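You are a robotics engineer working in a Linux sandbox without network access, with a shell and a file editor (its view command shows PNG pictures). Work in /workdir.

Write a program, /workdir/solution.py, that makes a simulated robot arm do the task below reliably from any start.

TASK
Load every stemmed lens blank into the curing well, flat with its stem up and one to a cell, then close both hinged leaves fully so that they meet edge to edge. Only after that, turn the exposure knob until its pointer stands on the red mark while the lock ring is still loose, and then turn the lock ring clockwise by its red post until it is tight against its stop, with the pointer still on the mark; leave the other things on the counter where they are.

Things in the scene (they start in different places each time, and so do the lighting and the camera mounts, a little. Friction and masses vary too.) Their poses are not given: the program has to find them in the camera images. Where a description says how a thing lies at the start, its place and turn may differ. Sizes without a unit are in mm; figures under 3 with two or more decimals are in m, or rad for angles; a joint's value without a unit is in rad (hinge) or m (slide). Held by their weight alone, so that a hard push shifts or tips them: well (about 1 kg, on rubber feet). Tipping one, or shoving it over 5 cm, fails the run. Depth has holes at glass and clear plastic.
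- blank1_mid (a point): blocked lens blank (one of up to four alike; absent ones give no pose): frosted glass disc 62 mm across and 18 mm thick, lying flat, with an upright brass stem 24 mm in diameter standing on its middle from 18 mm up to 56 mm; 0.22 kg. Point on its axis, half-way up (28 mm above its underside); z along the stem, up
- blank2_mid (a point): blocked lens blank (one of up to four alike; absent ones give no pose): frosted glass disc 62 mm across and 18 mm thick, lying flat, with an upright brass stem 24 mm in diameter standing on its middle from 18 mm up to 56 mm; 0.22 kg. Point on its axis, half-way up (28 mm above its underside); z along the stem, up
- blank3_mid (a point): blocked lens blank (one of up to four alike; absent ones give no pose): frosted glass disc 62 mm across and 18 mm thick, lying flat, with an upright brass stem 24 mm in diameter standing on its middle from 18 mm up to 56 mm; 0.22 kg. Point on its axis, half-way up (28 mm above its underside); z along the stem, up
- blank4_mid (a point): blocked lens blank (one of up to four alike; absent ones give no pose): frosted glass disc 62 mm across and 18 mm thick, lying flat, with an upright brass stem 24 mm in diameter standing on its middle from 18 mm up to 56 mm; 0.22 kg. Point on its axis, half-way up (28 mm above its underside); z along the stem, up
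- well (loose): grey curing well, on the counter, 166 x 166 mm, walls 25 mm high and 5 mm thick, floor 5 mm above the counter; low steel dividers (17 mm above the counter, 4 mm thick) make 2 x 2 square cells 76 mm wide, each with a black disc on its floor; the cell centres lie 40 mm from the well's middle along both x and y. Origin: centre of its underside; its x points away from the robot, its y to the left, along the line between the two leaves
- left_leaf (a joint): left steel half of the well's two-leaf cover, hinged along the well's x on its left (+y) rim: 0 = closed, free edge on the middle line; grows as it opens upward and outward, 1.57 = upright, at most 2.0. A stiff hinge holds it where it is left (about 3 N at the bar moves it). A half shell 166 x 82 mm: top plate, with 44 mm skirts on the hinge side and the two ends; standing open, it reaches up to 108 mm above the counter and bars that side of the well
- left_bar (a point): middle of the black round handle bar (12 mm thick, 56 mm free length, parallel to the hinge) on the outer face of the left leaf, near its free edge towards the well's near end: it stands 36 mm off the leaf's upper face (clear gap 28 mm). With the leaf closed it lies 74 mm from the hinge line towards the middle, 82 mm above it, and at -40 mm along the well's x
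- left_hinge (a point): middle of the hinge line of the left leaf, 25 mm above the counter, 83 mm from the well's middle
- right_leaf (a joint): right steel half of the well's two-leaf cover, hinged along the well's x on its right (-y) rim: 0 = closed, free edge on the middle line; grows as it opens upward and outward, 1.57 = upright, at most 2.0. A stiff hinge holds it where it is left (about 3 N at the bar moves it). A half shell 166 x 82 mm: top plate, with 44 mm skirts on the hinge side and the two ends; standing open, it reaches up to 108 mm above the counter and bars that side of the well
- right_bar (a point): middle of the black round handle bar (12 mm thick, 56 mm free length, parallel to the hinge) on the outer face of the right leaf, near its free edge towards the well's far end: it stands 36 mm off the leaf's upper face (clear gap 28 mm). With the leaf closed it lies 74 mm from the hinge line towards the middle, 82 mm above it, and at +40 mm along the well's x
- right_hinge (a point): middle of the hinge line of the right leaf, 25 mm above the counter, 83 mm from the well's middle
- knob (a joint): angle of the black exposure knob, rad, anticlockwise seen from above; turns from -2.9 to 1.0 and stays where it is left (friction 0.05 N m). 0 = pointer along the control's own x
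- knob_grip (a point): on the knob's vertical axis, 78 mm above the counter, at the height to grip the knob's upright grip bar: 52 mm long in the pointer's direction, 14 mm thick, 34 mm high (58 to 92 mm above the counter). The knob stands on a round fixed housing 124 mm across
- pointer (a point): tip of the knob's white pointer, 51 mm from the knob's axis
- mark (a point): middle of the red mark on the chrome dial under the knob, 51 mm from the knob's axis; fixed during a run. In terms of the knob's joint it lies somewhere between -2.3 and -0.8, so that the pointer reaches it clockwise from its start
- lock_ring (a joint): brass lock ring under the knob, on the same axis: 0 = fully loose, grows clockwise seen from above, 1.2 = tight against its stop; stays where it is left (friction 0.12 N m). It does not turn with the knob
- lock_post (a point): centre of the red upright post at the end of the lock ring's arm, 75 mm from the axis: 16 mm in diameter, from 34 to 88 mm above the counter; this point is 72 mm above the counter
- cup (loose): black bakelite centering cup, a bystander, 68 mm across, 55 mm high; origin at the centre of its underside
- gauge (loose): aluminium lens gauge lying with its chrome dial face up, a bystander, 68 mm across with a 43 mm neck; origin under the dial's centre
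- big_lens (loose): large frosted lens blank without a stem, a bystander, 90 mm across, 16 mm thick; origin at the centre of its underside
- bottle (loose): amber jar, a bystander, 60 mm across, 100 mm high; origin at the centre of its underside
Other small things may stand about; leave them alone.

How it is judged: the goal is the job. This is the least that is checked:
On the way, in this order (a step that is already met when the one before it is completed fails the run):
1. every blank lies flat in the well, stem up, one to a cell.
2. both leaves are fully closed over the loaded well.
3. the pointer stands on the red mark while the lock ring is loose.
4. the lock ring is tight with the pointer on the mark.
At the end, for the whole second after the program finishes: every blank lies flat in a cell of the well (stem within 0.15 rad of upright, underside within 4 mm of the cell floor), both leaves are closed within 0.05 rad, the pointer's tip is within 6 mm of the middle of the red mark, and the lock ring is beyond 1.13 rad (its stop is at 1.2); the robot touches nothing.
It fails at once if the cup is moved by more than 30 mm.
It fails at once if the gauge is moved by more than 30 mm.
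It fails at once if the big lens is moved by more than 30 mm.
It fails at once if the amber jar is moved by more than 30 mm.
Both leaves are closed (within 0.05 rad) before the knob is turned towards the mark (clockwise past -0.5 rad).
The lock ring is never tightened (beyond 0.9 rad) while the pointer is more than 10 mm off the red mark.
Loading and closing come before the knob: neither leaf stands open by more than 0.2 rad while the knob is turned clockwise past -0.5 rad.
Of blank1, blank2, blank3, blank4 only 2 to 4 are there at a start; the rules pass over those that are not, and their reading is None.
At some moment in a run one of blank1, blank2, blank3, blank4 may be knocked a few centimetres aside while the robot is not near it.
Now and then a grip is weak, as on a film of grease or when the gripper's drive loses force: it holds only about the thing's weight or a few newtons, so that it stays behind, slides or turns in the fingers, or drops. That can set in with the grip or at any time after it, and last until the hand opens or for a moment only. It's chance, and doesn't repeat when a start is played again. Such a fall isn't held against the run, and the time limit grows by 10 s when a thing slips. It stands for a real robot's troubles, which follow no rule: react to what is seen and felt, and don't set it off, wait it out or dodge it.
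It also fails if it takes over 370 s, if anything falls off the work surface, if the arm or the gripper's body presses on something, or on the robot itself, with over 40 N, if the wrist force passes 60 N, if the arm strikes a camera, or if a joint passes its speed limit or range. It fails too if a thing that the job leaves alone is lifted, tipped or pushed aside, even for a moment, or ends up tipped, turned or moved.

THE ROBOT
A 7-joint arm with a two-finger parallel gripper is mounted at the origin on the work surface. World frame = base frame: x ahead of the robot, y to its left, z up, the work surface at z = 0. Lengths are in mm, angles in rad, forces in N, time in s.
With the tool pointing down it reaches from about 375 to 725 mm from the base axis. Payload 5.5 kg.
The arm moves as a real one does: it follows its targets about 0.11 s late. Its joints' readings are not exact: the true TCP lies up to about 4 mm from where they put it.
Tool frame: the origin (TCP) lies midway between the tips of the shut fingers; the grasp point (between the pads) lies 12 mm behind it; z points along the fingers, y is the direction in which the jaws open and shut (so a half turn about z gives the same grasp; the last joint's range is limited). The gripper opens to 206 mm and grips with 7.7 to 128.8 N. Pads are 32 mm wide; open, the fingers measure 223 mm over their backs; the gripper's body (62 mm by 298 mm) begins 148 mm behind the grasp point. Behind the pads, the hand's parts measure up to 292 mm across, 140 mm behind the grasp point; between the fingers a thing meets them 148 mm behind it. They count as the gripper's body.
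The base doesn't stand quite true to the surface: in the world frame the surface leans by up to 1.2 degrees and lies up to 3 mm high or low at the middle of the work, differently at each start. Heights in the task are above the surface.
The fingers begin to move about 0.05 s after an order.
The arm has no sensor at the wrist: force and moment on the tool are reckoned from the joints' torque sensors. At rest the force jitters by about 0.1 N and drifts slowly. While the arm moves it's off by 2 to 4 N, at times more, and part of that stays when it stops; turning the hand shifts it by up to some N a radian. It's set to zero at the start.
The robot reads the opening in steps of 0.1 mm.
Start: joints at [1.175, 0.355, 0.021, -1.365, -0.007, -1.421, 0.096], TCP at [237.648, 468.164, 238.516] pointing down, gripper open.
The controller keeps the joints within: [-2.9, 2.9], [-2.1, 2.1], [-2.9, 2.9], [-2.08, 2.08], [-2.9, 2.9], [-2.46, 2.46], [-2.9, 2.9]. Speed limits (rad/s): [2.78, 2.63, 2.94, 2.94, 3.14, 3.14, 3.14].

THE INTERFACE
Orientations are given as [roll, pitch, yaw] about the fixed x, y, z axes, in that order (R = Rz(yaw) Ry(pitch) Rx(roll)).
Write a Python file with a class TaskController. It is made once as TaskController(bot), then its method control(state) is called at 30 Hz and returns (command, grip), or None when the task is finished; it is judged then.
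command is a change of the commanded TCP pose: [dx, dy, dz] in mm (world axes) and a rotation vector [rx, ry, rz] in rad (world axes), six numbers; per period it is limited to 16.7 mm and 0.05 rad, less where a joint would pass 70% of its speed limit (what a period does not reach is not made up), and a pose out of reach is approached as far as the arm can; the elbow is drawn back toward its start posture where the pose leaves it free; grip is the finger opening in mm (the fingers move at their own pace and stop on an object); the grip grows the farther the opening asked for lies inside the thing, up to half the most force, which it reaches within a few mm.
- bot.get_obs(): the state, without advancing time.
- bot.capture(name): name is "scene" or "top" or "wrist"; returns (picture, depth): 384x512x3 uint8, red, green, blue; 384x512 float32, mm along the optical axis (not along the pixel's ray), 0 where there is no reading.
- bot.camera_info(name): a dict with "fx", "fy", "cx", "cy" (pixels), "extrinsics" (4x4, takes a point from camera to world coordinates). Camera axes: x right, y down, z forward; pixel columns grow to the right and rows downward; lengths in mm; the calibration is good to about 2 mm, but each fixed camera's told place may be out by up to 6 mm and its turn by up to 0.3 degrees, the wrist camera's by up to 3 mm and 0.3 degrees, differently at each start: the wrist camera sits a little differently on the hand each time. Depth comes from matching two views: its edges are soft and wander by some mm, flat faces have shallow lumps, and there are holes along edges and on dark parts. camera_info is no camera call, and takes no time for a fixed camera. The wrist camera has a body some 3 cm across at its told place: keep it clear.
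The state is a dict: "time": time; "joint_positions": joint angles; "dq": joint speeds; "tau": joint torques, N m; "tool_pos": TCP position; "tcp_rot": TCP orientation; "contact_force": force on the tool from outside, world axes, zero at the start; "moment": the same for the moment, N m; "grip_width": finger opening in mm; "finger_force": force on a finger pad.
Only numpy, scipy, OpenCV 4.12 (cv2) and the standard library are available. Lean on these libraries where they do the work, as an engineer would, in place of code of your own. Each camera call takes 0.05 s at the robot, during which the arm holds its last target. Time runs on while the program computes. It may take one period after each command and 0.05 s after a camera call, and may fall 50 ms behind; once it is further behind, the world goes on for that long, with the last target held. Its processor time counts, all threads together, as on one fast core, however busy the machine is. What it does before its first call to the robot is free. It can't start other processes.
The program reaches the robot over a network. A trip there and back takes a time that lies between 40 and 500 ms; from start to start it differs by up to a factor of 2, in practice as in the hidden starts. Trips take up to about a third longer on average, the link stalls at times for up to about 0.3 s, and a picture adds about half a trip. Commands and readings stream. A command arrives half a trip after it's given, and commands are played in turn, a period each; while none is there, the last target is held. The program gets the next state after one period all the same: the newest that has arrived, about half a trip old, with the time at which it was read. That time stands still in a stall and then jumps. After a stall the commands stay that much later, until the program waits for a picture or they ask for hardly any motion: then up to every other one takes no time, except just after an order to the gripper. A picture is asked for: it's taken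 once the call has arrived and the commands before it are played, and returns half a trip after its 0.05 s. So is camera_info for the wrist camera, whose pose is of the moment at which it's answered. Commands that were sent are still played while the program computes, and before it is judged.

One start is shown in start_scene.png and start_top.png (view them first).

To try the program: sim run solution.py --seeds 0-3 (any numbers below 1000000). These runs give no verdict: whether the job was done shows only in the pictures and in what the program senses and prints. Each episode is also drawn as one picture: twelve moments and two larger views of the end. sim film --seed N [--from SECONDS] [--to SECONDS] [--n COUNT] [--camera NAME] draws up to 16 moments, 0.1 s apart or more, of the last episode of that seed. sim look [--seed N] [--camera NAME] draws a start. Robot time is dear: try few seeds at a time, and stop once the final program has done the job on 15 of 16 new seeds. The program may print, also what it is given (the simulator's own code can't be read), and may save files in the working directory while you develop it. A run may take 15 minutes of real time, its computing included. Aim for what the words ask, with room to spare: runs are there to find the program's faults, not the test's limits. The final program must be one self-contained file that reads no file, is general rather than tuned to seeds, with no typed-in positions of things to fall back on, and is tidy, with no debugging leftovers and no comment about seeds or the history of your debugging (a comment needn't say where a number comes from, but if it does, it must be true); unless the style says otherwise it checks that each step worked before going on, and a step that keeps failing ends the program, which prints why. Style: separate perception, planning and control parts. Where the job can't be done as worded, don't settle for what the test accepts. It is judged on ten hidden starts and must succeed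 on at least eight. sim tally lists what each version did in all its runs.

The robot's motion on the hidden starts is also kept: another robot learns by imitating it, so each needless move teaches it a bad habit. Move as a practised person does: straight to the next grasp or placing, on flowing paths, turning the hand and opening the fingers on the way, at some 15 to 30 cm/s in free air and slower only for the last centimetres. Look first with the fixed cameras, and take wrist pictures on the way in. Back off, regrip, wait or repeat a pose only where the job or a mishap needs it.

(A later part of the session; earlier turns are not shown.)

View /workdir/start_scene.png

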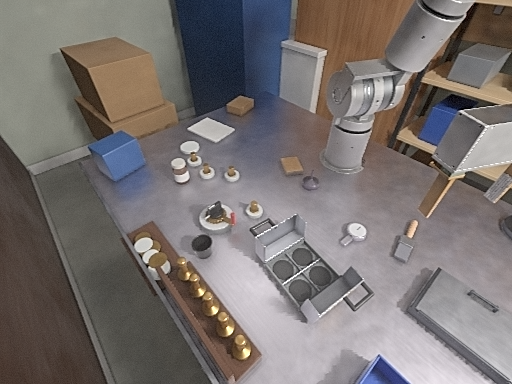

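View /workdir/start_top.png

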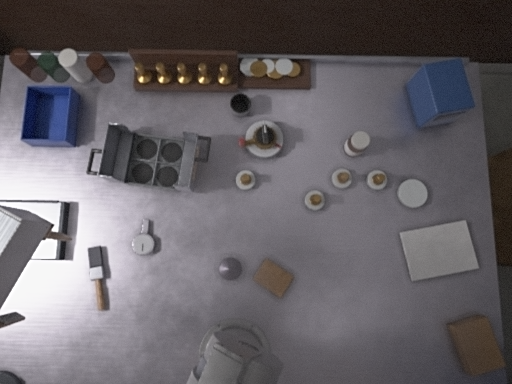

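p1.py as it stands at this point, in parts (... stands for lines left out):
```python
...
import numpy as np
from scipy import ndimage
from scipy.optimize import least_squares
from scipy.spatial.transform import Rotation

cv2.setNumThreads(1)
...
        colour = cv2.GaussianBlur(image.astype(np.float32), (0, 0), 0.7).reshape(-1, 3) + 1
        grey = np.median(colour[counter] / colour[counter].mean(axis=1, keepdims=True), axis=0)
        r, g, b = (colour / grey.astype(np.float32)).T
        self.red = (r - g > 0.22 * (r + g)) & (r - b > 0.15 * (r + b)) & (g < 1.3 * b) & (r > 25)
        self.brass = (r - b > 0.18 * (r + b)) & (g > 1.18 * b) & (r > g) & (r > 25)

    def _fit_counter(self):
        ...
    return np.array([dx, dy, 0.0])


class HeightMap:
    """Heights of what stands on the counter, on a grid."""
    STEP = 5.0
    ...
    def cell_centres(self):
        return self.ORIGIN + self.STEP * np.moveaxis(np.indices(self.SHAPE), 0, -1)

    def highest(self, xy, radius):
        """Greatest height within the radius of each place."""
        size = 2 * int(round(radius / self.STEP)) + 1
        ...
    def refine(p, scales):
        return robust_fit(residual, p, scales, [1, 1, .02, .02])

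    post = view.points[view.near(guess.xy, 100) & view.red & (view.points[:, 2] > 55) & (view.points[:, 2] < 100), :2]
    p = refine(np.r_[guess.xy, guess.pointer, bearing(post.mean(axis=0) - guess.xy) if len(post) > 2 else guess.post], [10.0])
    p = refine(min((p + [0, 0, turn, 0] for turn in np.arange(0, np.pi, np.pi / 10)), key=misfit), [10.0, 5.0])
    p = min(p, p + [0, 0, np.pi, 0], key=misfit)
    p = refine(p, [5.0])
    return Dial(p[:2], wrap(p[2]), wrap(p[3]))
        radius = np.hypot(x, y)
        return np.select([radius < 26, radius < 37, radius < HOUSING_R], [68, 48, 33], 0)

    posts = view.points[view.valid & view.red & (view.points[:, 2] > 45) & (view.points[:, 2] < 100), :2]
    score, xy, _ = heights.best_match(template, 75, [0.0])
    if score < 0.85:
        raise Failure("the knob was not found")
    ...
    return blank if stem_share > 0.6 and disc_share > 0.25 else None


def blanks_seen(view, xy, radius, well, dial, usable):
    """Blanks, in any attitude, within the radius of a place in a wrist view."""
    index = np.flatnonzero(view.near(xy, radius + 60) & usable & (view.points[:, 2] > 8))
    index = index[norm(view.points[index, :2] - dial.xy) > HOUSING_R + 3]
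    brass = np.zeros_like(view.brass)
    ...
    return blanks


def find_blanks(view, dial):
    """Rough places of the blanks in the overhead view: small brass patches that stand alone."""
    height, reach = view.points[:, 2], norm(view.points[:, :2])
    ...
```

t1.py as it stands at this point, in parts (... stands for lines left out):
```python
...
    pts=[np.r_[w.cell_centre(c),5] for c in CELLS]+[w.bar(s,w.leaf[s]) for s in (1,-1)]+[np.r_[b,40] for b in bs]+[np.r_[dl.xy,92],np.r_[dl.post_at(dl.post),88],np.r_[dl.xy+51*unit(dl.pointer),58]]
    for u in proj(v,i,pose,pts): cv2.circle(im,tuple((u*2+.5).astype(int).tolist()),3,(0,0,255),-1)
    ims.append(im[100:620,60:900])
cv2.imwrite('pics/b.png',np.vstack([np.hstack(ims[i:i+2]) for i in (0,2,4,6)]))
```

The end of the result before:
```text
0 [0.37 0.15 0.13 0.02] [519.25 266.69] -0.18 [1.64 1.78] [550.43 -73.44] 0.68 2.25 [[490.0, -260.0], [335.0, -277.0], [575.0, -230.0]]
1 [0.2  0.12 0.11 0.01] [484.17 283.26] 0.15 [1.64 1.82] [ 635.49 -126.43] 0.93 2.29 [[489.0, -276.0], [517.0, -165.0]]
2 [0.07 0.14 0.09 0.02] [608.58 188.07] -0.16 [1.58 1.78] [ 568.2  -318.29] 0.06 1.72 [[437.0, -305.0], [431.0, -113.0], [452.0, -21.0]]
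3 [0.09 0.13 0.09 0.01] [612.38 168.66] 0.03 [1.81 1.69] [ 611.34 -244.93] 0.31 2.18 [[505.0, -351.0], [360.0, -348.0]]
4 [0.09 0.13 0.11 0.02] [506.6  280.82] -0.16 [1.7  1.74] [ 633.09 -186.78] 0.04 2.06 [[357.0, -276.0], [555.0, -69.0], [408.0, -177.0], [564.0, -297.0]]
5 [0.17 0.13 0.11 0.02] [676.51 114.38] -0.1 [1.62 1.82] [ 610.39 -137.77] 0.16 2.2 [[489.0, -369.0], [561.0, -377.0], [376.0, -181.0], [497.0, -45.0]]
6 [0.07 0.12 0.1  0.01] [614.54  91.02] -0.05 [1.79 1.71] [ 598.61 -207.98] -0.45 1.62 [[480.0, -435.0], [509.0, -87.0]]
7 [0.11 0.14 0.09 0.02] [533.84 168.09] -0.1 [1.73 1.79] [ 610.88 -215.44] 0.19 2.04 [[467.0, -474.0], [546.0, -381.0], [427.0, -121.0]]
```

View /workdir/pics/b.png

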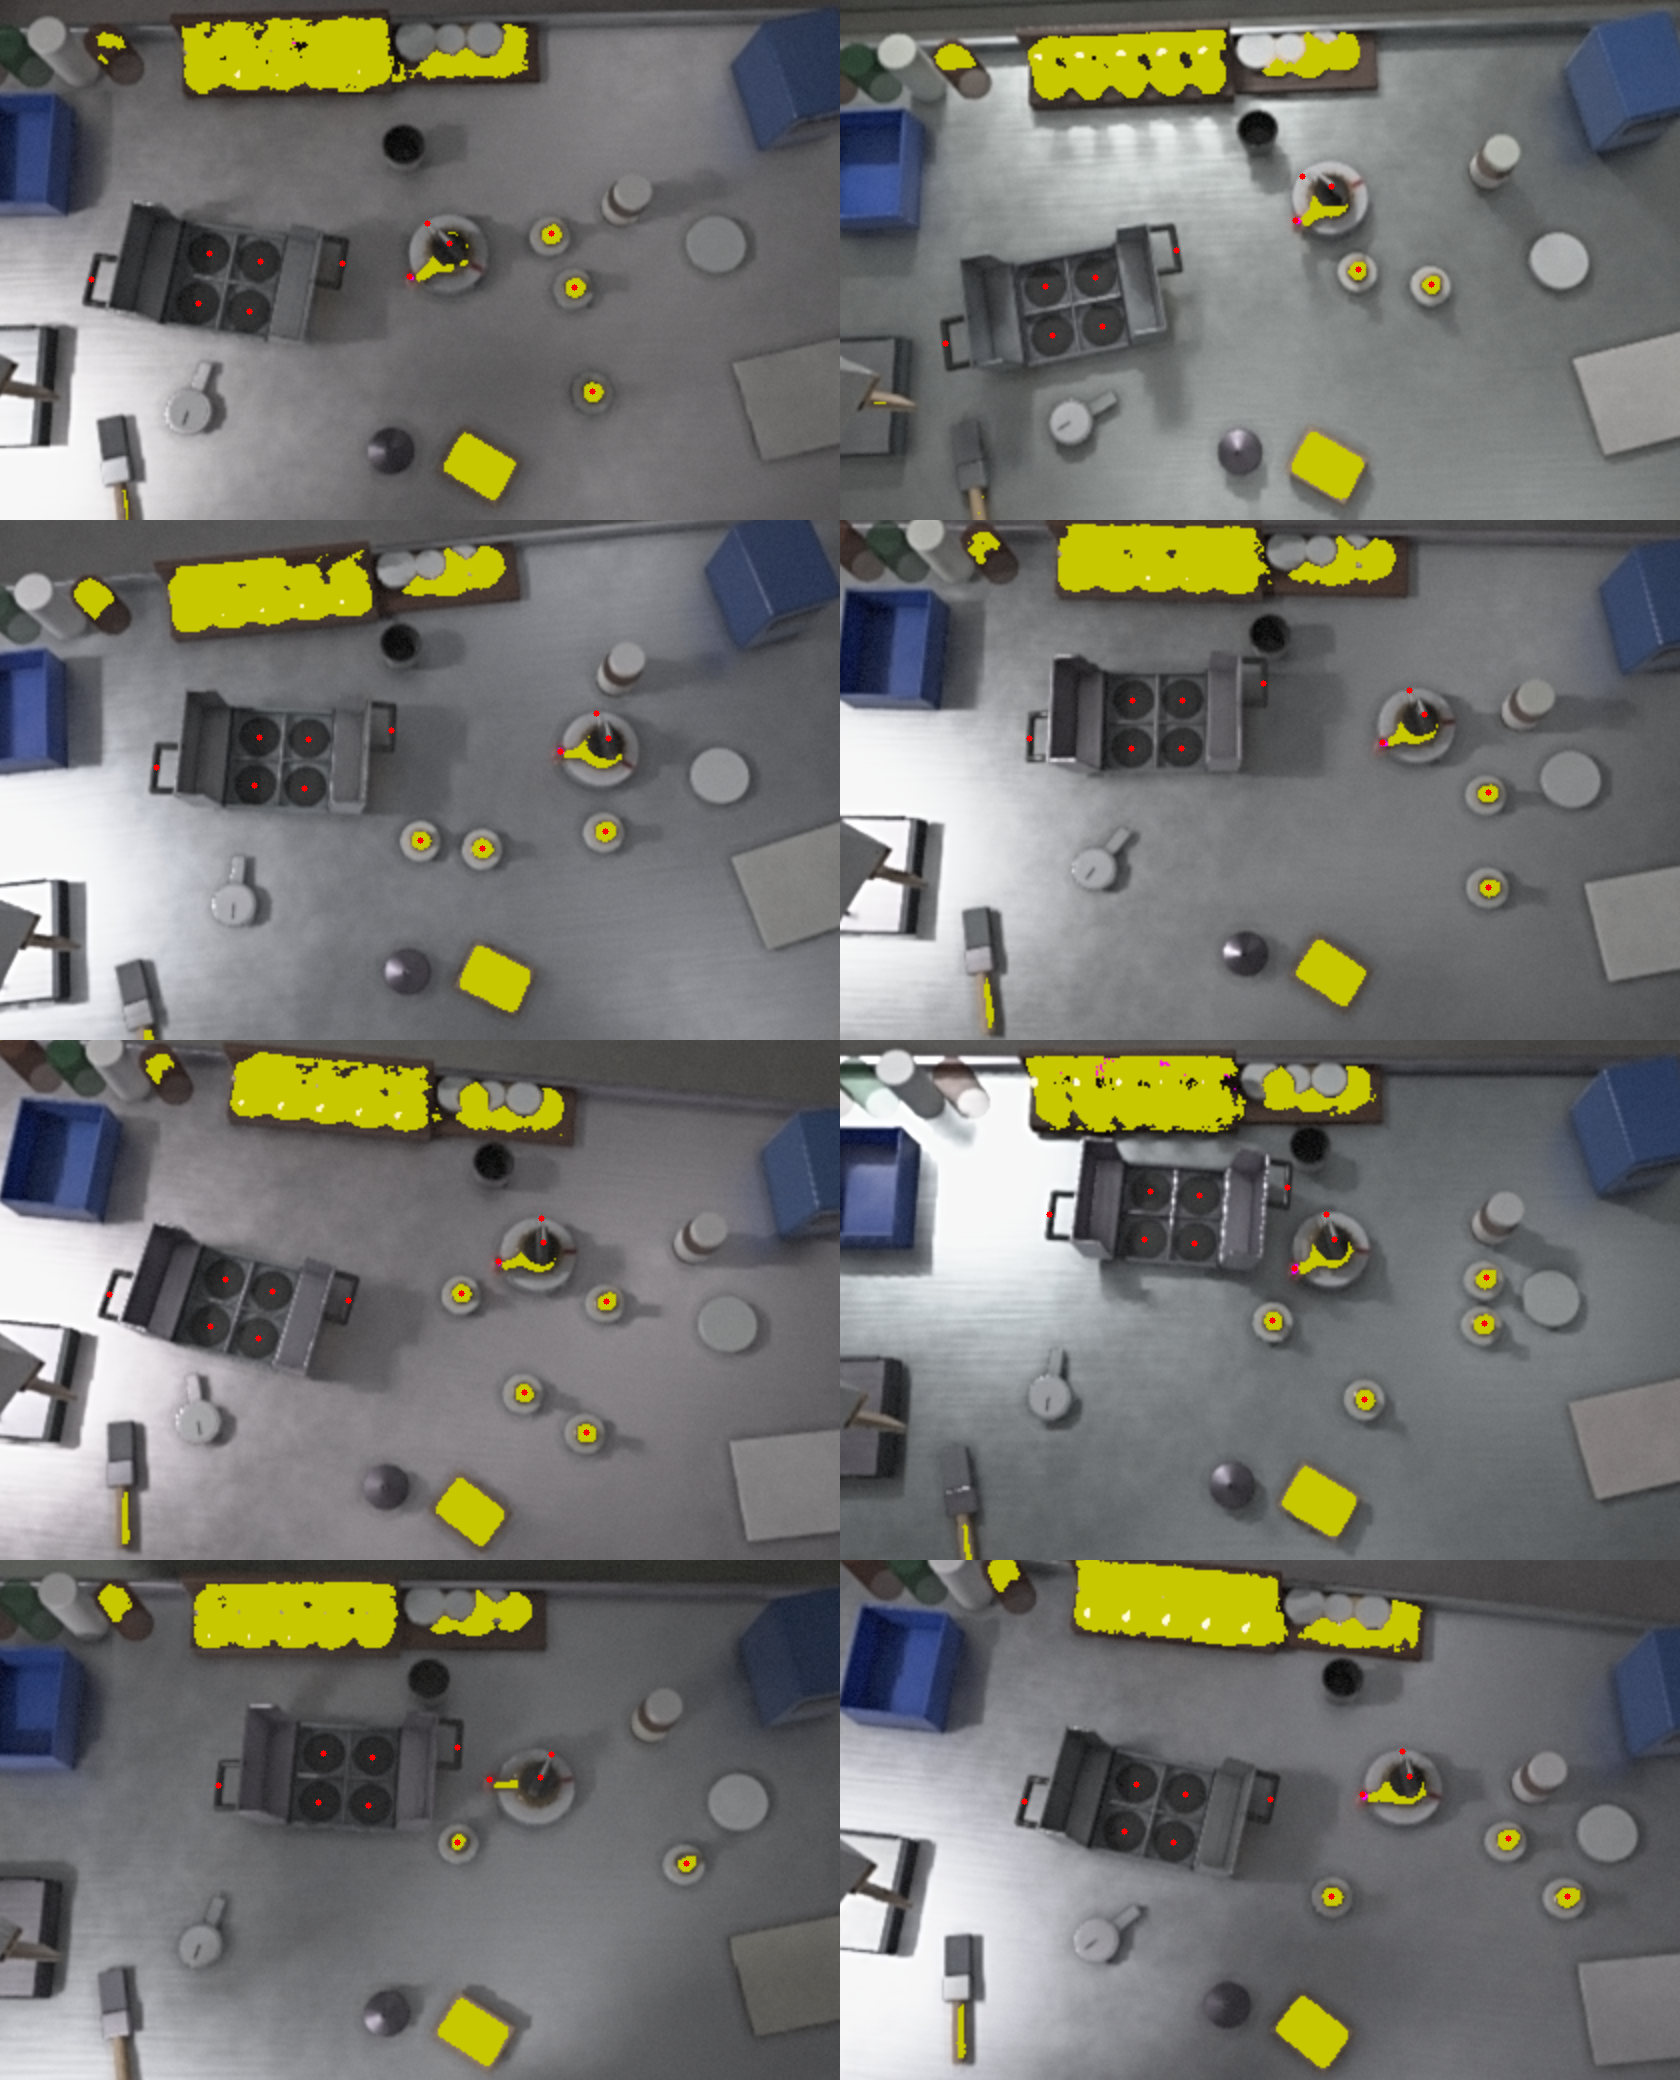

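```bash
cd /workdir; python3 - <<'E'
s=open('p1.py').read()
s=s.replace("(r - g > 0.22 * (r + g)) & (r - b > 0.15 * (r + b)) & (g < 1.3 * b) & (r > 25)","(r - g > 0.14 * (r + g)) & (r - b > 0.12 * (r + b)) & (g - b < 0.3 * (r - g)) & (r > 25)")
s=s.replace("(r - b > 0.18 * (r + b)) & (g > 1.18 * b) & (r > g) & (r > 25)","(r - b > 0.13 * (r + b)) & (g - b > 0.4 * (r - b)) & (r > g) & (r > 25)")
a=s.index("    post = view.points[view.near(guess.xy, 100)"); b=s.index("    p = min(p, p + [0, 0, np.pi, 0]")
s=s[:a]+'''    p = np.r_[guess.xy, guess.pointer, guess.post]
    p[:2] = refine(p, [10.0])[:2]
    p = min((p + [0, 0, 0, turn] for turn in np.arange(0, 2 * np.pi, np.pi / 16)), key=misfit)
    p = min((p + [0, 0, turn, 0] for turn in np.arange(0, np.pi, np.pi / 10)), key=misfit)
    p = refine(p, [10.0])
'''+s[b:]
s=s.replace("    posts = view.points[view.valid & view.red & (view.points[:, 2] > 45) & (view.points[:, 2] < 100), :2]\n","")
open('p1.py','w').write(s)
E
cat > p2.py <<'E'

# ======================================================================================
# Planning
# ======================================================================================

PERIOD = 1 / 30
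FREE_SPEED, NEAR_SPEED, LAST_SPEED, TURN_SPEED = 260.0, 130.0, 45.0, 1.2
MIN_REACH = 360.0
WRIST_RANGE = 2.65     # usable turn of the hand either way from the arm's bearing
STEM_GRASP_H = 27.0    # fingertips above a held blank's underside
BAR_GRASP_DEPTH, KNOB_GRASP_H, POST_GRASP_H = 20.0, 67.0, 62.0
STEM_OPEN, BAR_OPEN, KNOB_OPEN, POST_OPEN = 46.0, 25.0, 36.0, 36.0


def pose_at(xy, z, yaw):
    return np.r_[xy, z, yaw]


def raised(pose, rise):
    return pose + [0, 0, rise, 0]


def timed(start, waypoints, blend=0.33):
    """One pose per period along (pose, speed) waypoints, with corners, start and stop rounded off."""
    poses = np.array([start] + [pose for pose, _ in waypoints])
    steps = np.diff(poses, axis=0)
    durations = np.maximum(norm(steps[:, :3]) / [speed for _, speed in waypoints], abs(steps[:, 3]) / TURN_SPEED)
    times = np.r_[0, np.cumsum(durations + 1e-6)]
    window = np.hanning(int(blend * 1.4 / PERIOD) + 2)[1:-1]
    clock = PERIOD * np.arange(2 - len(window), np.ceil(times[-1] / PERIOD) + len(window))
    return np.column_stack([np.convolve(np.interp(clock, times, column), window / window.sum(), "valid")
                            for column in poses.T])


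def route(heights, start, goal, carrying):
    """Waypoints of a smooth path that clears everything; a load goes around things rather than over."""
    radius, clearance, lowest = (50, STEM_GRASP_H + 28, 100.0) if carrying else (45, 22, 80.0)
    chord = goal[:2] - start[:2]
    across = turned(chord, np.pi / 2) / max(norm(chord), 1.0)
    bows = np.arange(-240, 241, 40) if norm(chord) > 100 else [0]
    controls = np.array([[start[:2], start[:2] + chord / 3 + a * across, goal[:2] - chord * lead + b * across, goal[:2]]
                         for a in bows for b in bows for lead in (1 / 3, 0.0)])
    u = np.linspace(0, 1, 41)[:, None]
    curves = np.hstack([(1 - u) ** 3, 3 * u * (1 - u) ** 2, 3 * u ** 2 * (1 - u), u ** 3]) @ controls
    steps = norm(np.diff(curves, axis=1))
    needed = np.maximum(heights.highest(curves, radius) + clearance, lowest)
    cost = steps.sum(axis=1) + 1.5 * np.maximum(needed.max(axis=1), goal[2])
    cost += 50 * np.maximum(min(MIN_REACH, norm(start[:2]), norm(goal[:2])) - norm(curves).min(axis=1), 0)
    cost += 50 * np.maximum(norm(curves).max(axis=1) - max(700, norm(start[:2]), norm(goal[:2])), 0)
    if carrying:
        cost += (steps * np.maximum(heights.highest(curves, DISC_R)[:, 1:] - 12, 0)).sum(axis=1) / 50
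    best = cost.argmin()
    curve, needed, run = curves[best], needed[best], np.r_[0, np.cumsum(steps[best])]

    share = run / max(run[-1], 1e-6)
    needed[0], needed[-1] = max(needed[0], start[2]), max(needed[-1], goal[2])
    z = upper_hull(run, (needed[None] - 1.2 * abs(run[:, None] - run[None])).max(axis=1))
    yaw = start[3] + share * (goal[3] - start[3])
    lift = [(pose_at(start[:2], min(start[2] + 25, z[0]), start[3]), NEAR_SPEED)]
    return lift + [(pose, FREE_SPEED) for pose in np.c_[curve, z, yaw]] + [(goal, FREE_SPEED)]


def upper_hull(run, z):
    """The lowest profile without dips that lies on or above z."""
    if run[-1] < 1:
        return np.full_like(z, z.max())
    corners = np.r_[np.c_[run, z], [[0, -1], [run[-1], -1]]]
    top = np.sort([k for k in ConvexHull(corners).vertices if k < len(run)])
    return np.interp(run, run[top], z[top])


def reachable_yaw(yaw, xy, near, turn=0.0):
    """The half-turn twin of a grasp that is nearest to a yaw and leaves the wrist room for a turn."""
    twins = yaw + np.pi * np.arange(-3, 4)
    excess = np.maximum(np.maximum(abs(twins - bearing(xy)), abs(twins + turn - bearing(xy))) - WRIST_RANGE, 0)
    return twins[np.argmin(abs(twins - near) + 100 * excess)]


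def stem_grasp_yaw(obstacles, xy, tip_height, preferred):
    """The yaw nearest to the preferred one at which the open fingers have room around a stem."""
    offset = obstacles[(obstacles[:, 2] > tip_height - 4) & (obstacles[:, 2] < 135), :2] - xy
    offset = offset[(norm(offset) > 26) & (norm(offset) < 70)]
    if len(offset) < 8:
        return preferred
    turns = np.linspace(-np.pi / 2, np.pi / 2, 19)
    room = []
    for turn in turns:
        x, y = abs(turned(offset, -preferred - turn)).T
        room.append(np.partition(box_distance(x - FINGER_HALF_WIDTH, y - STEM_OPEN / 2 - FINGER_THICK), 5)[5])
    return preferred + turns[np.argmax(np.minimum(room, 14) - 2 * abs(turns))]


def leaf_swing(well, side, floor, yaw):
    """Hand poses that take a leaf's bar from where it stands to shut."""
    opened = well.leaf[side]
    poses = []
    for angle in np.linspace(opened, 0, 30):
        rolled = 8 * (opened - max(angle, min(opened, 1.0)))   # the bar rolls on the pad while it rises
        poses.append(np.r_[well.bar(side, angle) + [0, 0, floor - BAR_GRASP_DEPTH + rolled], yaw])
    return poses


def ring_swing(dial, start, end, z, yaw):
    """Hand poses that follow the post clockwise, with the jaws closing along its way."""
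    angles = np.linspace(start, end, 25)
    lowest = bearing(dial.xy) - WRIST_RANGE
    return [pose_at(dial.post_at(a), z, max(yaw + a - dial.post, lowest)) for a in angles]


# ======================================================================================
# Control
# ======================================================================================

class Arm:
    """Streams hand poses to the robot and takes pictures.  Moves are generators of commands."""

    def __init__(self, bot):
        self.bot = bot
        self.state = bot.get_obs()
        self.top_info = bot.camera_info("top")
        self.first_shot = bot.capture("top")
        self.frame = level_frame(View(self.first_shot, self.top_info, np.array(self.top_info["extrinsics"])))

        asked = bot.get_obs()["time"]
        self.wrist_info = bot.camera_info("wrist")
        self.state = bot.get_obs()
        self.trip = np.clip(self.state["time"] - asked, 0.05, 0.6)
        self.mount = np.linalg.inv(tool_transform(self.state)) @ np.array(self.wrist_info["extrinsics"])
        self.mount_checked = False

        self.pose = self.measured_pose()
        self.ordered = tool_transform(self.state)
        self.opening = self.state["grip_width"]

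    def tool(self):
        return np.linalg.inv(self.frame) @ tool_transform(self.state)

    def measured_pose(self):
        tool = self.tool()
        return np.r_[tool[:3, 3], bearing(tool[:2, 0])]

    def force(self):
        return np.array(self.state["contact_force"]) @ self.frame[:3, :3]

    def command(self, pose):
        target = self.frame @ transform(Rotation.from_euler("xyz", [np.pi, 0, pose[3]]).as_matrix(), pose[:3])
        turn = Rotation.from_matrix(target[:3, :3] @ self.ordered[:3, :3].T).as_rotvec()
        step = np.r_[target[:3, 3] - self.ordered[:3, 3], turn]
        self.pose, self.ordered = np.array(pose, float), target
        return step, self.opening

    def follow(self, waypoints, opening=None, open_above=None, stop=None, blend=0.33):
        """Move through the waypoints; returns False if `stop` cut the move short.

        The fingers go to `opening` on the way, once the hand is above `open_above`."""
        for pose in timed(self.pose, waypoints, blend):
            if opening is not None and (open_above is None or pose[2] > open_above):
                self.opening = opening
            if stop is not None and stop():
                return False
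            yield self.command(pose)
        if opening is not None:
            self.opening = opening
        return True

    def hold(self, seconds):
        for _ in range(int(round(seconds / PERIOD))):
            yield self.command(self.pose)

    def wait_for(self, condition, seconds):
        for _ in range(int((seconds + 2 * self.trip) / PERIOD)):
            if condition():
                return True
            yield self.command(self.pose)
        return condition()

    def reach_in(self, waypoints):
        """Move in among things; backs out and returns False if the hand meets something."""
        start, unloaded = self.pose, self.force()
        if (yield from self.follow(waypoints, stop=lambda: norm(self.force() - unloaded) > 18)):
            return True
        yield from self.follow([(pose_at(self.pose[:2], start[2], self.pose[3]), NEAR_SPEED)])
        return False

    def grip(self, size, squeeze):
        """Close on a thing of known size; returns whether the fingers feel it."""
        travel = self.opening - size
        self.opening = size - squeeze
        return (yield from self.wait_for(
            lambda: self.state["grip_width"] < size + 0.6 and self.state["finger_force"] > 0.6, 0.5 + travel / 200))

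    def release(self, opening):
        self.opening = opening
        yield from self.hold(0.17)

    def top_view(self, shot=None):
        pose = np.linalg.inv(self.frame) @ np.array(self.top_info["extrinsics"])
        return View(shot or self.bot.capture("top"), self.top_info, pose)

    def wrist_view(self, settle=0.2):
        """A wrist picture from rest, with the hand's own pixels taken out."""
        yield from self.hold(settle)
        shot = self.bot.capture("wrist")
        self.state = self.bot.get_obs()
        measured = self.measured_pose()
        measured[3] = self.pose[3] + wrap(measured[3] - self.pose[3])
        if norm(measured[:3] - self.pose[:3]) > 7 or abs(measured[3] - self.pose[3]) > 0.05:
            self.pose, self.ordered = measured, tool_transform(self.state)   # the arm fell short of its orders
        width = self.state["grip_width"]
        if not self.mount_checked:
            self.mount[:3, 3] -= mount_error(shot[1], self.wrist_info, self.mount, width)
            self.mount_checked = True
        view = View(shot, self.wrist_info, self.tool() @ self.mount)
        view.valid &= ~hand_pixels(shot[1], self.wrist_info, self.mount, width)
        return view


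class Job:
    """The task's steps in order, each checked before the next."""
    TRIES = 4

    def __init__(self, arm):
        self.arm = arm
        view = arm.top_view(arm.first_shot)
        self.heights = HeightMap(view)
        self.well = find_well(view, self.heights)
        self.dial = find_dial(view, self.heights)
        self.waiting = find_blanks(view, self.dial)
        self.count = len(self.waiting)
        self.filled = set()
        self.standing = view.points[view.valid & (view.points[:, 2] > 20)]
        for xy in self.waiting:
            self.heights.clear(xy, DISC_R + 8, below=BLANK_H + 12)

    def run(self):
        view = yield from self.load_all()
        view = yield from self.close_leaves(view)
        view = yield from self.set_knob()
        yield from self.tighten_ring(view)

    def travel(self, goal, opening, clear=True):
        """Take the empty hand to a pose, lifted if need be to clear what stands there."""
        goal = goal.copy()
        if clear:
            goal[2] = max(goal[2], self.heights.highest(goal[None, :2], 45)[0] + 22)
        yield from self.arm.follow(route(self.heights, self.arm.pose, goal, carrying=False), opening, open_above=70)

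    # ---- loading ----

    def load_all(self):
        """Load until the well is seen to hold every blank; returns the view from above the left bar."""
        for _ in range(self.TRIES):
            for _ in range(3 * self.TRIES):
                if self.waiting:
                    self.waiting.sort(key=lambda xy: norm(xy - self.arm.pose[:2]))
                    yield from self.load(self.waiting.pop(0))
            view = yield from self.look_at_leaf(LEFT)
            blanks = blanks_seen(view, self.well.xy, 170, self.well, self.dial)
            self.filled = {self.well.seat_of(blank) for blank in blanks} - {None}
            self.waiting = [blank.base[:2] for blank in blanks if self.well.seat_of(blank) is None]
            if len(self.filled) < len(CELLS):
                known = [blank.along(37)[:2] for blank in blanks]
                self.waiting += [xy for xy in find_blanks(self.arm.top_view(), self.dial)
                                 if all(norm(xy - other) > 30 for other in known)]
            if not self.waiting and len(self.filled) >= max(self.count, 1):
                return view
        raise Failure(f"only {len(self.filled)} of {self.count} blanks could be loaded")

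    def load(self, xy):
        """Take the blank last seen at xy to a free cell; after a mishap it is waiting again."""
        arm = self.arm
        yaw = stem_grasp_yaw(self.standing, xy, STEM_GRASP_H, (bearing(xy) + self.well.yaw) / 2)
        yield from self.travel(pose_at(xy - 40 * unit(yaw), 95, yaw), STEM_OPEN)
        view = yield from arm.wrist_view()
        blanks = blanks_seen(view, xy, 130, self.well, self.dial)
        self.filled |= {self.well.seat_of(blank) for blank in blanks} - {None}
        blanks = [blank for blank in blanks if self.well.seat_of(blank) is None]
        if not blanks:
            return
        blank = min(blanks, key=lambda b: norm(b.base[:2] - xy))
        for k, other in enumerate(self.waiting):
            if norm(other - blank.base[:2]) < 25:
                self.waiting[k] = xy
        if blank.tilt > 0.7:
            yield from self.stand_up(blank, view)
        elif not (yield from self.pick(blank, view)):
            self.waiting.append(blank.base[:2])
        else:
            yield from self.deliver()

    def pick(self, blank, view):
        arm = self.arm
        tip = blank.along(STEM_GRASP_H + 12) - [0, 0, 12 - 25 * np.sin(blank.tilt)]
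        if blank.tilt > 0.15:
            yaw = reachable_yaw(bearing(blank.axis) + np.pi / 2, tip, arm.pose[3])
        else:
            yaw = stem_grasp_yaw(view.points[view.valid & view.solid], tip[:2], tip[2], arm.pose[3])
        grasp = pose_at(tip[:2], tip[2] + view.floor(tip[:2]), yaw)
        room = view.points[view.near(tip[:2], 55) & view.solid, 2].max(initial=0) + 14
        above = pose_at(tip[:2], min(max(room, tip[2] + 40), arm.pose[2]), yaw)
        if not (yield from arm.reach_in([(above, NEAR_SPEED), (raised(grasp, 10), NEAR_SPEED), (grasp, LAST_SPEED)])):
            return False
        if (yield from arm.grip(2 * STEM_R, squeeze=0.8)):
            return True
        yield from arm.release(STEM_OPEN)
        return False

    def free_cell(self):
        """The next cell to fill: far ones first, but no more of them than the blanks need."""
        free = [cell for cell in CELLS if cell not in self.filled]
        if not free:
            raise Failure("no cell is free for the blank in the hand")
        return free[max(len(free) - len(self.waiting) - 1, 0)]

    def deliver(self):
        """Carry the held blank to a cell and set it down."""
        arm = self.arm
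        cell = self.free_cell()
        hover = pose_at(self.well.cell_centre(cell), 100, self.well.yaw)
        if not (yield from arm.follow(route(self.heights, arm.pose, hover, carrying=True), stop=self.load_lost)):
            return self.dropped()
        view = yield from arm.wrist_view()
        self.well = fit_well(view, self.well)
        blank = held_blank(view, arm.measured_pose(), self.well)
        if blank is None:
            return self.dropped()
        lowest = blank.base[2] - DISC_R * np.sin(blank.tilt)
        seat = pose_at(arm.measured_pose()[:2] + self.well.cell_centre(cell) - blank.along(DISC_H / 2)[:2],
                       arm.measured_pose()[2] + WELL_FLOOR + 1.5 - lowest, arm.pose[3])
        above = raised(seat, min(35, arm.pose[2] - seat[2]))
        seated = yield from arm.reach_in([(above, NEAR_SPEED), (raised(seat, 18), NEAR_SPEED), (seat, LAST_SPEED)])
        if not seated:
            return (yield from self.deliver())
        yield from arm.hold(0.1)
        yield from arm.release(STEM_OPEN - 6)
        self.filled.add(cell)

    def load_lost(self):
        state = self.arm.state
        return state["finger_force"] < 0.3 and state["grip_width"] < self.arm.opening + 0.3

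    def dropped(self):
        """Note where the blank left the fingers, to look for it there."""
        print("a blank slipped out of the fingers")
        self.arm.opening = STEM_OPEN
        self.waiting.append(self.arm.measured_pose()[:2])

    def stand_up(self, blank, view):
        raise Failure("a blank lies on its side")
        yield

    # ---- the leaves ----

    def look_at_leaf(self, side):
        bar = self.well.bar(side, self.well.leaf[side])
        yield from self.travel(pose_at(bar[:2], 135, self.well.yaw), BAR_OPEN)
        return (yield from self.look_at_well())

    def look_at_well(self):
        view = yield from self.arm.wrist_view()
        self.well = fit_well(view, search_leaves(view, self.well))
        return view

    def close_leaves(self, view):
        """Shut both leaves, starting from a view taken above the left bar."""
        side = LEFT
        for _ in range(2 * self.TRIES):
            yield from self.swing_leaf(side, view)
            if self.well.leaf[-side] > 0.5:
                view = yield from self.look_at_leaf(-side)
            else:
                yield from self.arm.follow([(pose_at(self.arm.pose[:2], 135, self.arm.pose[3]), NEAR_SPEED)])
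                view = yield from self.look_at_well()
            ajar = [s for s in (-side, side) if self.well.leaf[s] > 0.025]
            if not ajar:
                self.heights.clear(self.well.xy, 220, below=135, leave=HINGE_H + BAR_UP + BAR_D / 2)
                return
            side = ajar[0]
        raise Failure("the leaves do not close")

    def swing_leaf(self, side, view):
        arm = self.arm
        swing = leaf_swing(self.well, side, view.floor(self.well.xy), self.well.yaw)
        above = pose_at(swing[0][:2], arm.pose[2] - 8, swing[0][3])
        if not (yield from arm.reach_in([(above, FREE_SPEED), (raised(swing[0], 10), NEAR_SPEED), (swing[0], 2 * LAST_SPEED)])):
            return
        if (yield from arm.grip(BAR_D, squeeze=0.3)):
            home = swing[-1] + np.r_[turned([0, -side * 1.5], self.well.yaw), 0, 0]
            speeds = np.where(np.linspace(self.well.leaf[side], 0, len(swing)) > 0.1, 150.0, LAST_SPEED)
            unloaded = arm.force()
            yield from arm.follow([*zip(swing[1:], speeds[1:]), (home, LAST_SPEED)], blend=0.2,
                                  stop=lambda: norm(arm.force() - unloaded) > 30)
            yield from arm.hold(0.15)
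        yield from arm.release(BAR_OPEN)

    # ---- the knob and the lock ring ----

    def look_at_dial(self):
        view = yield from self.arm.wrist_view(settle=0.35)
        self.dial = fit_dial(view, self.dial, blur=2.0)
        return view

    def set_knob(self):
        """Turn the pointer onto the mark; returns the view from above the post that confirms it."""
        arm = self.arm
        for attempt in range(self.TRIES):
            yaw = reachable_yaw(self.dial.pointer, self.dial.xy, arm.pose[3], turn=-1.5) + attempt * 0.6
            yield from self.travel(pose_at(self.dial.xy - 62 * unit(yaw), 125, yaw), KNOB_OPEN)
            view = yield from self.look_at_dial()
            self.mark = find_mark(view, self.dial)
            if self.mark is not None:
                break
        else:
            raise Failure("the red mark was not found")

        turn = -((self.dial.pointer - self.mark + 0.2) % (2 * np.pi) - 0.2)
        for _ in range(self.TRIES):
            yield from self.turn_knob(turn, view)
            yaw = max(self.dial.post - np.pi if self.dial.post > 0 else self.dial.post + np.pi, -np.inf)
            yaw = reachable_yaw(self.dial.post, self.dial.xy, arm.pose[3], turn=-RING_TRAVEL / 2)
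            hover = pose_at(self.dial.post_at(self.dial.post), 118, yaw)
            yield from arm.follow([(pose_at(arm.pose[:2], 108, arm.pose[3]), NEAR_SPEED), (hover, FREE_SPEED)], POST_OPEN)
            view = yield from self.look_at_dial()
            turn = self.pointer_error()
            if abs(turn) < 0.055:
                return view
        raise Failure("the pointer does not stay on the mark")

    def pointer_error(self):
        """The turn that brings the pointer to the mark, the way round that the knob can go."""
        return -((self.dial.pointer - self.mark + 1.0) % (2 * np.pi) - 1.0)

    def turn_knob(self, turn, view):
        """The arm is stiff and the knob is fixed, so the jaws keep some play until the turn is made."""
        arm = self.arm
        yaw = reachable_yaw(self.dial.pointer, self.dial.xy, arm.pose[3], turn)
        grasp = pose_at(self.dial.xy, KNOB_GRASP_H + view.floor(self.dial.xy), yaw)
        if not (yield from arm.reach_in([(raised(grasp, 42), NEAR_SPEED), (raised(grasp, 10), NEAR_SPEED), (grasp, 2 * LAST_SPEED)])):
            return
        arm.opening = KNOB_THICK + 3
        yield from arm.hold(0.1)
        unloaded = arm.force()
        if (yield from arm.follow([(grasp + [0, 0, 0, turn], NEAR_SPEED)], stop=lambda: norm(arm.force() - unloaded) > 35)):
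            while arm.state["finger_force"] < 4 and arm.opening > KNOB_THICK - 0.3:
                arm.opening -= 4 * PERIOD
                yield arm.command(arm.pose)
            yield from arm.hold(0.1)
        yield from arm.release(KNOB_OPEN)

    def tighten_ring(self, view):
        arm = self.arm
        loose = self.dial.post
        for _ in range(self.TRIES):
            felt_stop = yield from self.push_post(loose, view)
            yield from arm.follow([(pose_at(arm.pose[:2], 125, arm.pose[3]), NEAR_SPEED)])
            view = yield from self.look_at_dial()
            if abs(self.pointer_error()) > 0.1:
                raise Failure("the pointer left the mark while the ring was tightened")
            if felt_stop and wrap(loose - self.dial.post) > RING_TRAVEL - 0.25:
                return
        raise Failure("the lock ring does not reach its stop")

    def push_post(self, loose, view):
        """Swing the post to just short of the stop, then creep on; returns whether the stop was felt."""
        arm, dial = self.arm, self.dial
        z = POST_GRASP_H + view.floor(dial.xy)
        yaw = dial.post + np.pi * np.round((arm.pose[3] - dial.post) / np.pi)
        angle = dial.post - max(RING_TRAVEL - 0.2 - wrap(loose - dial.post), 0)
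        swing = ring_swing(dial, dial.post, angle, z, yaw)
        if not (yield from arm.reach_in([(raised(swing[0], 42), NEAR_SPEED), (raised(swing[0], 10), NEAR_SPEED), (swing[0], 2 * LAST_SPEED)])):
            return False
        arm.opening = POST_D + 2
        yield from arm.hold(0.1)
        yield from arm.follow([(pose, 80.0) for pose in swing])
        yield from arm.hold(arm.trip + 0.2)
        unloaded, felt_stop, seen = arm.force(), False, None
        speed = np.clip(1.0 / (arm.trip + 0.15), 1.5, 4.0)
        while not felt_stop and wrap(loose - angle) < RING_TRAVEL + 0.15:
            if arm.state["time"] != seen:      # no creeping while the link stalls
                angle -= speed * PERIOD / POST_ORBIT
            seen = arm.state["time"]
            yield arm.command(ring_swing(dial, angle, angle, z, yaw)[0])
            felt_stop = (arm.force() - unloaded)[:2] @ unit(angle + np.pi / 2) > 7
        yield from arm.release(POST_OPEN)
        return felt_stop


class TaskController:
    def __init__(self, bot):
        self.arm = None
        self.steps = self.work(bot)

    def work(self, bot):
        try:
            self.arm = Arm(bot)
            yield from Job(self.arm).run()
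            print("done")
        except Failure as reason:
            print(f"stopped: {reason}")

    def control(self, state):
        if self.arm is not None:
            self.arm.state = state
        return next(self.steps, None)
E
python3 - <<'E'
s=open('/workdir/p1.py').read()
s=s.replace("from scipy.spatial.transform","from scipy.spatial import ConvexHull\nfrom scipy.spatial.transform")
s=s.replace('''class HeightMap:''','''def hand_pixels(depth, info, mount, opening):
    """The pixels of a wrist picture that show the hand itself, or are smeared by its edges."""
    x, y, z = (pixel_rays(info, mount, depth.shape) * depth[..., None] + mount[:3, 3]).transpose(2, 0, 1)
    behind_pad = abs(y) - opening / 2
    fingers = (z < 3) & (abs(x) < FINGER_HALF_WIDTH + 3) & (behind_pad > 0) & (behind_pad < 20)
    hand = (depth > 0) & (fingers | (z < -45))
    return cv2.dilate(hand.astype(np.uint8), np.ones((5, 5), np.uint8)).ravel() > 0


class HeightMap:''')
s=s.replace('''    def highest(self''','''    def clear(self, xy, radius, below):
        """Forget a low thing that is going to be taken away."""
        self.grid[(norm(self.cell_centres() - xy) < radius) & (self.grid < below)] = 0

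    def highest(self''')
s=s.replace("def blanks_seen(view, xy, radius, well, dial, usable):","def blanks_seen(view, xy, radius, well, dial):").replace(" & usable & "," & ")
s=s.replace('''def find_blanks(''','''def held_blank(view, hand, well):
    """The blank between the fingers, or None."""
    height = view.points[:, 2]
    close = view.near(hand[:2], 45) & view.solid & (height > hand[2] - 62) & (height < hand[2] + 40)
    stem = view.points[close & view.brass & view.near(hand[:2], 24) & (height > hand[2] - 5)]
    other = view.points[close & ~view.brass]
    return fit_blank(stem, other[well_distance(well, other) > 3]) if len(stem) >= 25 else None


def find_blanks(''')
open('/workdir/p1.py','w').write(s)
s=open('/workdir/p2.py').read()
s=s.replace("                self.heights.clear(self.well.xy, 220, below=135, leave=HINGE_H + BAR_UP + BAR_D / 2)\n","")
s=s.replace("            yaw = max(self.dial.post - np.pi if self.dial.post > 0 else self.dial.post + np.pi, -np.inf)\n","")
open('/workdir/solution.py','w').write(open('/workdir/p1.py').read()+s)
E
rm p2.py p1.py
sed -i "s/p1.py/solution.py/" t1.py
cat > t2.py <<'E'
exec(open('solution.py').read())
import pickle,time
np.set_printoptions(suppress=True,linewidth=200,precision=2)
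log,pics=pickle.load(open('d/p2.pkl','rb'))
d=pickle.load(open(f'd/s0.pkl','rb')); i=d['top_i']
F=level_frame(View(d['top'],i,i['extrinsics'])); pose=np.linalg.inv(F)@i['extrinsics']
v=View(d['top'],i,pose); H=HeightMap(v); w=find_well(v,H); dl=find_dial(v,H)
M=np.linalg.inv(tool_transform(d['obs']))@d['wrist_i']['extrinsics']
e=mount_error(pics['b1'][0][1],pics['b1'][1],M,50);print(e);M[:3,3]-=e
ims=[]
for n,(shot,i,o) in pics.items():
    t=time.time()
    T=np.linalg.inv(F)@tool_transform(o); v=View(shot,i,T@M); v.valid&=~hand_pixels(shot[1],i,M,o['grip_width'])
    print('==',n,round(time.time()-t,2)); t=time.time()
    if n in('well','bar','over'):
        x=fit_well(v,search_leaves(v,w)); print(x,time.time()-t)
    if n in('bar','knob','b1'):
        t=time.time();x=fit_dial(v,dl,2.0); print(x,find_mark(v,x),time.time()-t)
    if n in('knob','b1','b2','reach'):
        t=time.time();print(*blanks_seen(v,np.array([450,-260]),180,w,dl),time.time()-t,sep='\n')
    if n in('held','over'):
        t=time.time();b=held_blank(v,T[:3,3],w);print(b,T[:3,3],time.time()-t)
    im=shot[0][:,:,::-1].copy(); im[v.brass.reshape(v.shape)]=(0,200,200); im[v.red.reshape(v.shape)]=(255,0,255); im[~v.valid.reshape(v.shape)]=(255,0,0);im[(v.valid&~v.solid).reshape(v.shape)]//=2; ims.append(im[:290])
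cv2.imwrite('pics/b.png',np.vstack([np.hstack(ims[i:i+3]) for i in (0,3,5)]))
E
export OMP_NUM_THREADS=1; python3 t1.py; python3 t2.py
```

View /workdir/pics/b.png

```text
0 [1.14 0.15 0.25 0.02] [519.25 266.69] -0.18 [1.64 1.78] [550.42 -73.45] 0.68 2.25 [[335.0, -278.0], [491.0, -261.0], [575.0, -230.0]]
1 [0.28 0.18 0.2  0.02] [484.17 283.26] 0.15 [1.64 1.82] [ 635.47 -126.43] 0.93 2.29 [[517.0, -165.0], [490.0, -277.0]]
2 [0.18 0.18 0.15 0.02] [608.58 188.07] -0.16 [1.58 1.78] [ 568.18 -318.27] 0.06 1.72 [[437.0, -306.0], [431.0, -113.0], [453.0, -20.0]]
3 [0.17 0.17 0.21 0.02] [612.38 168.66] 0.03 [1.81 1.69] [ 611.34 -244.92] 0.32 2.18 [[361.0, -349.0], [505.0, -352.0]]
4 [0.14 0.16 0.18 0.03] [506.6  280.82] -0.16 [1.7  1.74] [ 633.08 -186.76] 0.03 2.06 [[356.0, -276.0], [564.0, -297.0], [409.0, -177.0], [556.0, -68.0]]
5 [0.31 0.14 0.17 0.02] [676.51 114.38] -0.1 [1.62 1.82] [ 610.39 -137.76] 0.16 2.2 [[489.0, -369.0], [563.0, -378.0], [377.0, -181.0], [498.0, -44.0]]
6 [0.11 0.13 0.15 0.02] [614.54  91.02] -0.05 [1.79 1.71] [ 598.63 -208.  ] -0.45 1.62 [[482.0, -435.0], [509.0, -88.0]]
7 [0.11 0.15 0.14 0.02] [533.84 168.09] -0.1 [1.73 1.79] [ 610.87 -215.46] 0.21 2.03 [[467.0, -475.0], [546.0, -381.0], [428.0, -122.0]]
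[-1.09  0.59  0.  ]
== well 0.06
Well(xy=array([514.28, 269.1 ]), yaw=np.float64(-0.1762431790869321), leaf={1: np.float64(1.6188921806872036), -1: np.float64(1.801680091660518)}) 0.1508643627166748
== bar 0.06
Well(xy=array([512.14, 272.42]), yaw=np.float64(-0.1571967496596039), leaf={1: np.float64(1.5800928907412328), -1: np.float64(1.7976779156163187)}) 0.1495378017425537
Dial(xy=array([547.2 , -69.08]), pointer=np.float64(0.6960814099900934), post=np.float64(2.2576366144529665)) None 0.16016936302185059
== knob 0.03
Dial(xy=array([547.75, -71.24]), pointer=np.float64(0.7286924176910441), post=np.float64(2.2680800674412627)) -2.153522292659944 0.1554088592529297
Blank(base=array([ 572.59, -230.67,   -0.17]), axis=array([-0.  , -0.01,  1.  ]))
Blank(base=array([ 487.82, -262.39,    0.16]), axis=array([ 0.01, -0.  ,  1.  ]))
0.03684544563293457
== b1 0.08
Dial(xy=array([549.75, -69.24]), pointer=np.float64(0.7369123677379834), post=np.float64(2.2841662964880234)) -2.1482352303378556 0.16641974449157715
Blank(base=array([ 575.22, -225.14,   -0.12]), axis=array([ 0., -0.,  1.]))
Blank(base=array([ 492.07, -257.43,   -0.1 ]), axis=array([-0.01, -0.  ,  1.  ]))
0.04028582572937012
== b2 0.03
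Blank(base=array([ 573.62, -231.17,   -0.  ]), axis=array([-0.,  0.,  1.]))
Blank(base=array([ 489.25, -263.18,    0.02]), axis=array([-0.,  0.,  1.]))
Blank(base=array([ 328.79, -280.62,   -0.01]), axis=array([-0.,  0.,  1.]))
0.05119752883911133
== held 0.04
Blank(base=array([ 329.53, -278.62,   62.47]), axis=array([-0.  ,  0.01,  1.  ])) [ 335.4  -282.5    94.33] 0.020203590393066406
== over 0.03
Well(xy=array([512.72, 267.91]), yaw=np.float64(-0.17941011401384893), leaf={1: np.float64(1.6177775936063368), -1: np.float64(1.8036265052720484)}) 0.10652947425842285
Blank(base=array([471.96, 244.75,  51.5 ]), axis=array([0.01, 0.  , 1.  ])) [479.42 243.66  81.93] 0.019674062728881836
== reach 0.03
Blank(base=array([ 326.25, -280.41,   -0.01]), axis=array([ 0., -0.,  1.]))
0.1234121322631836
```

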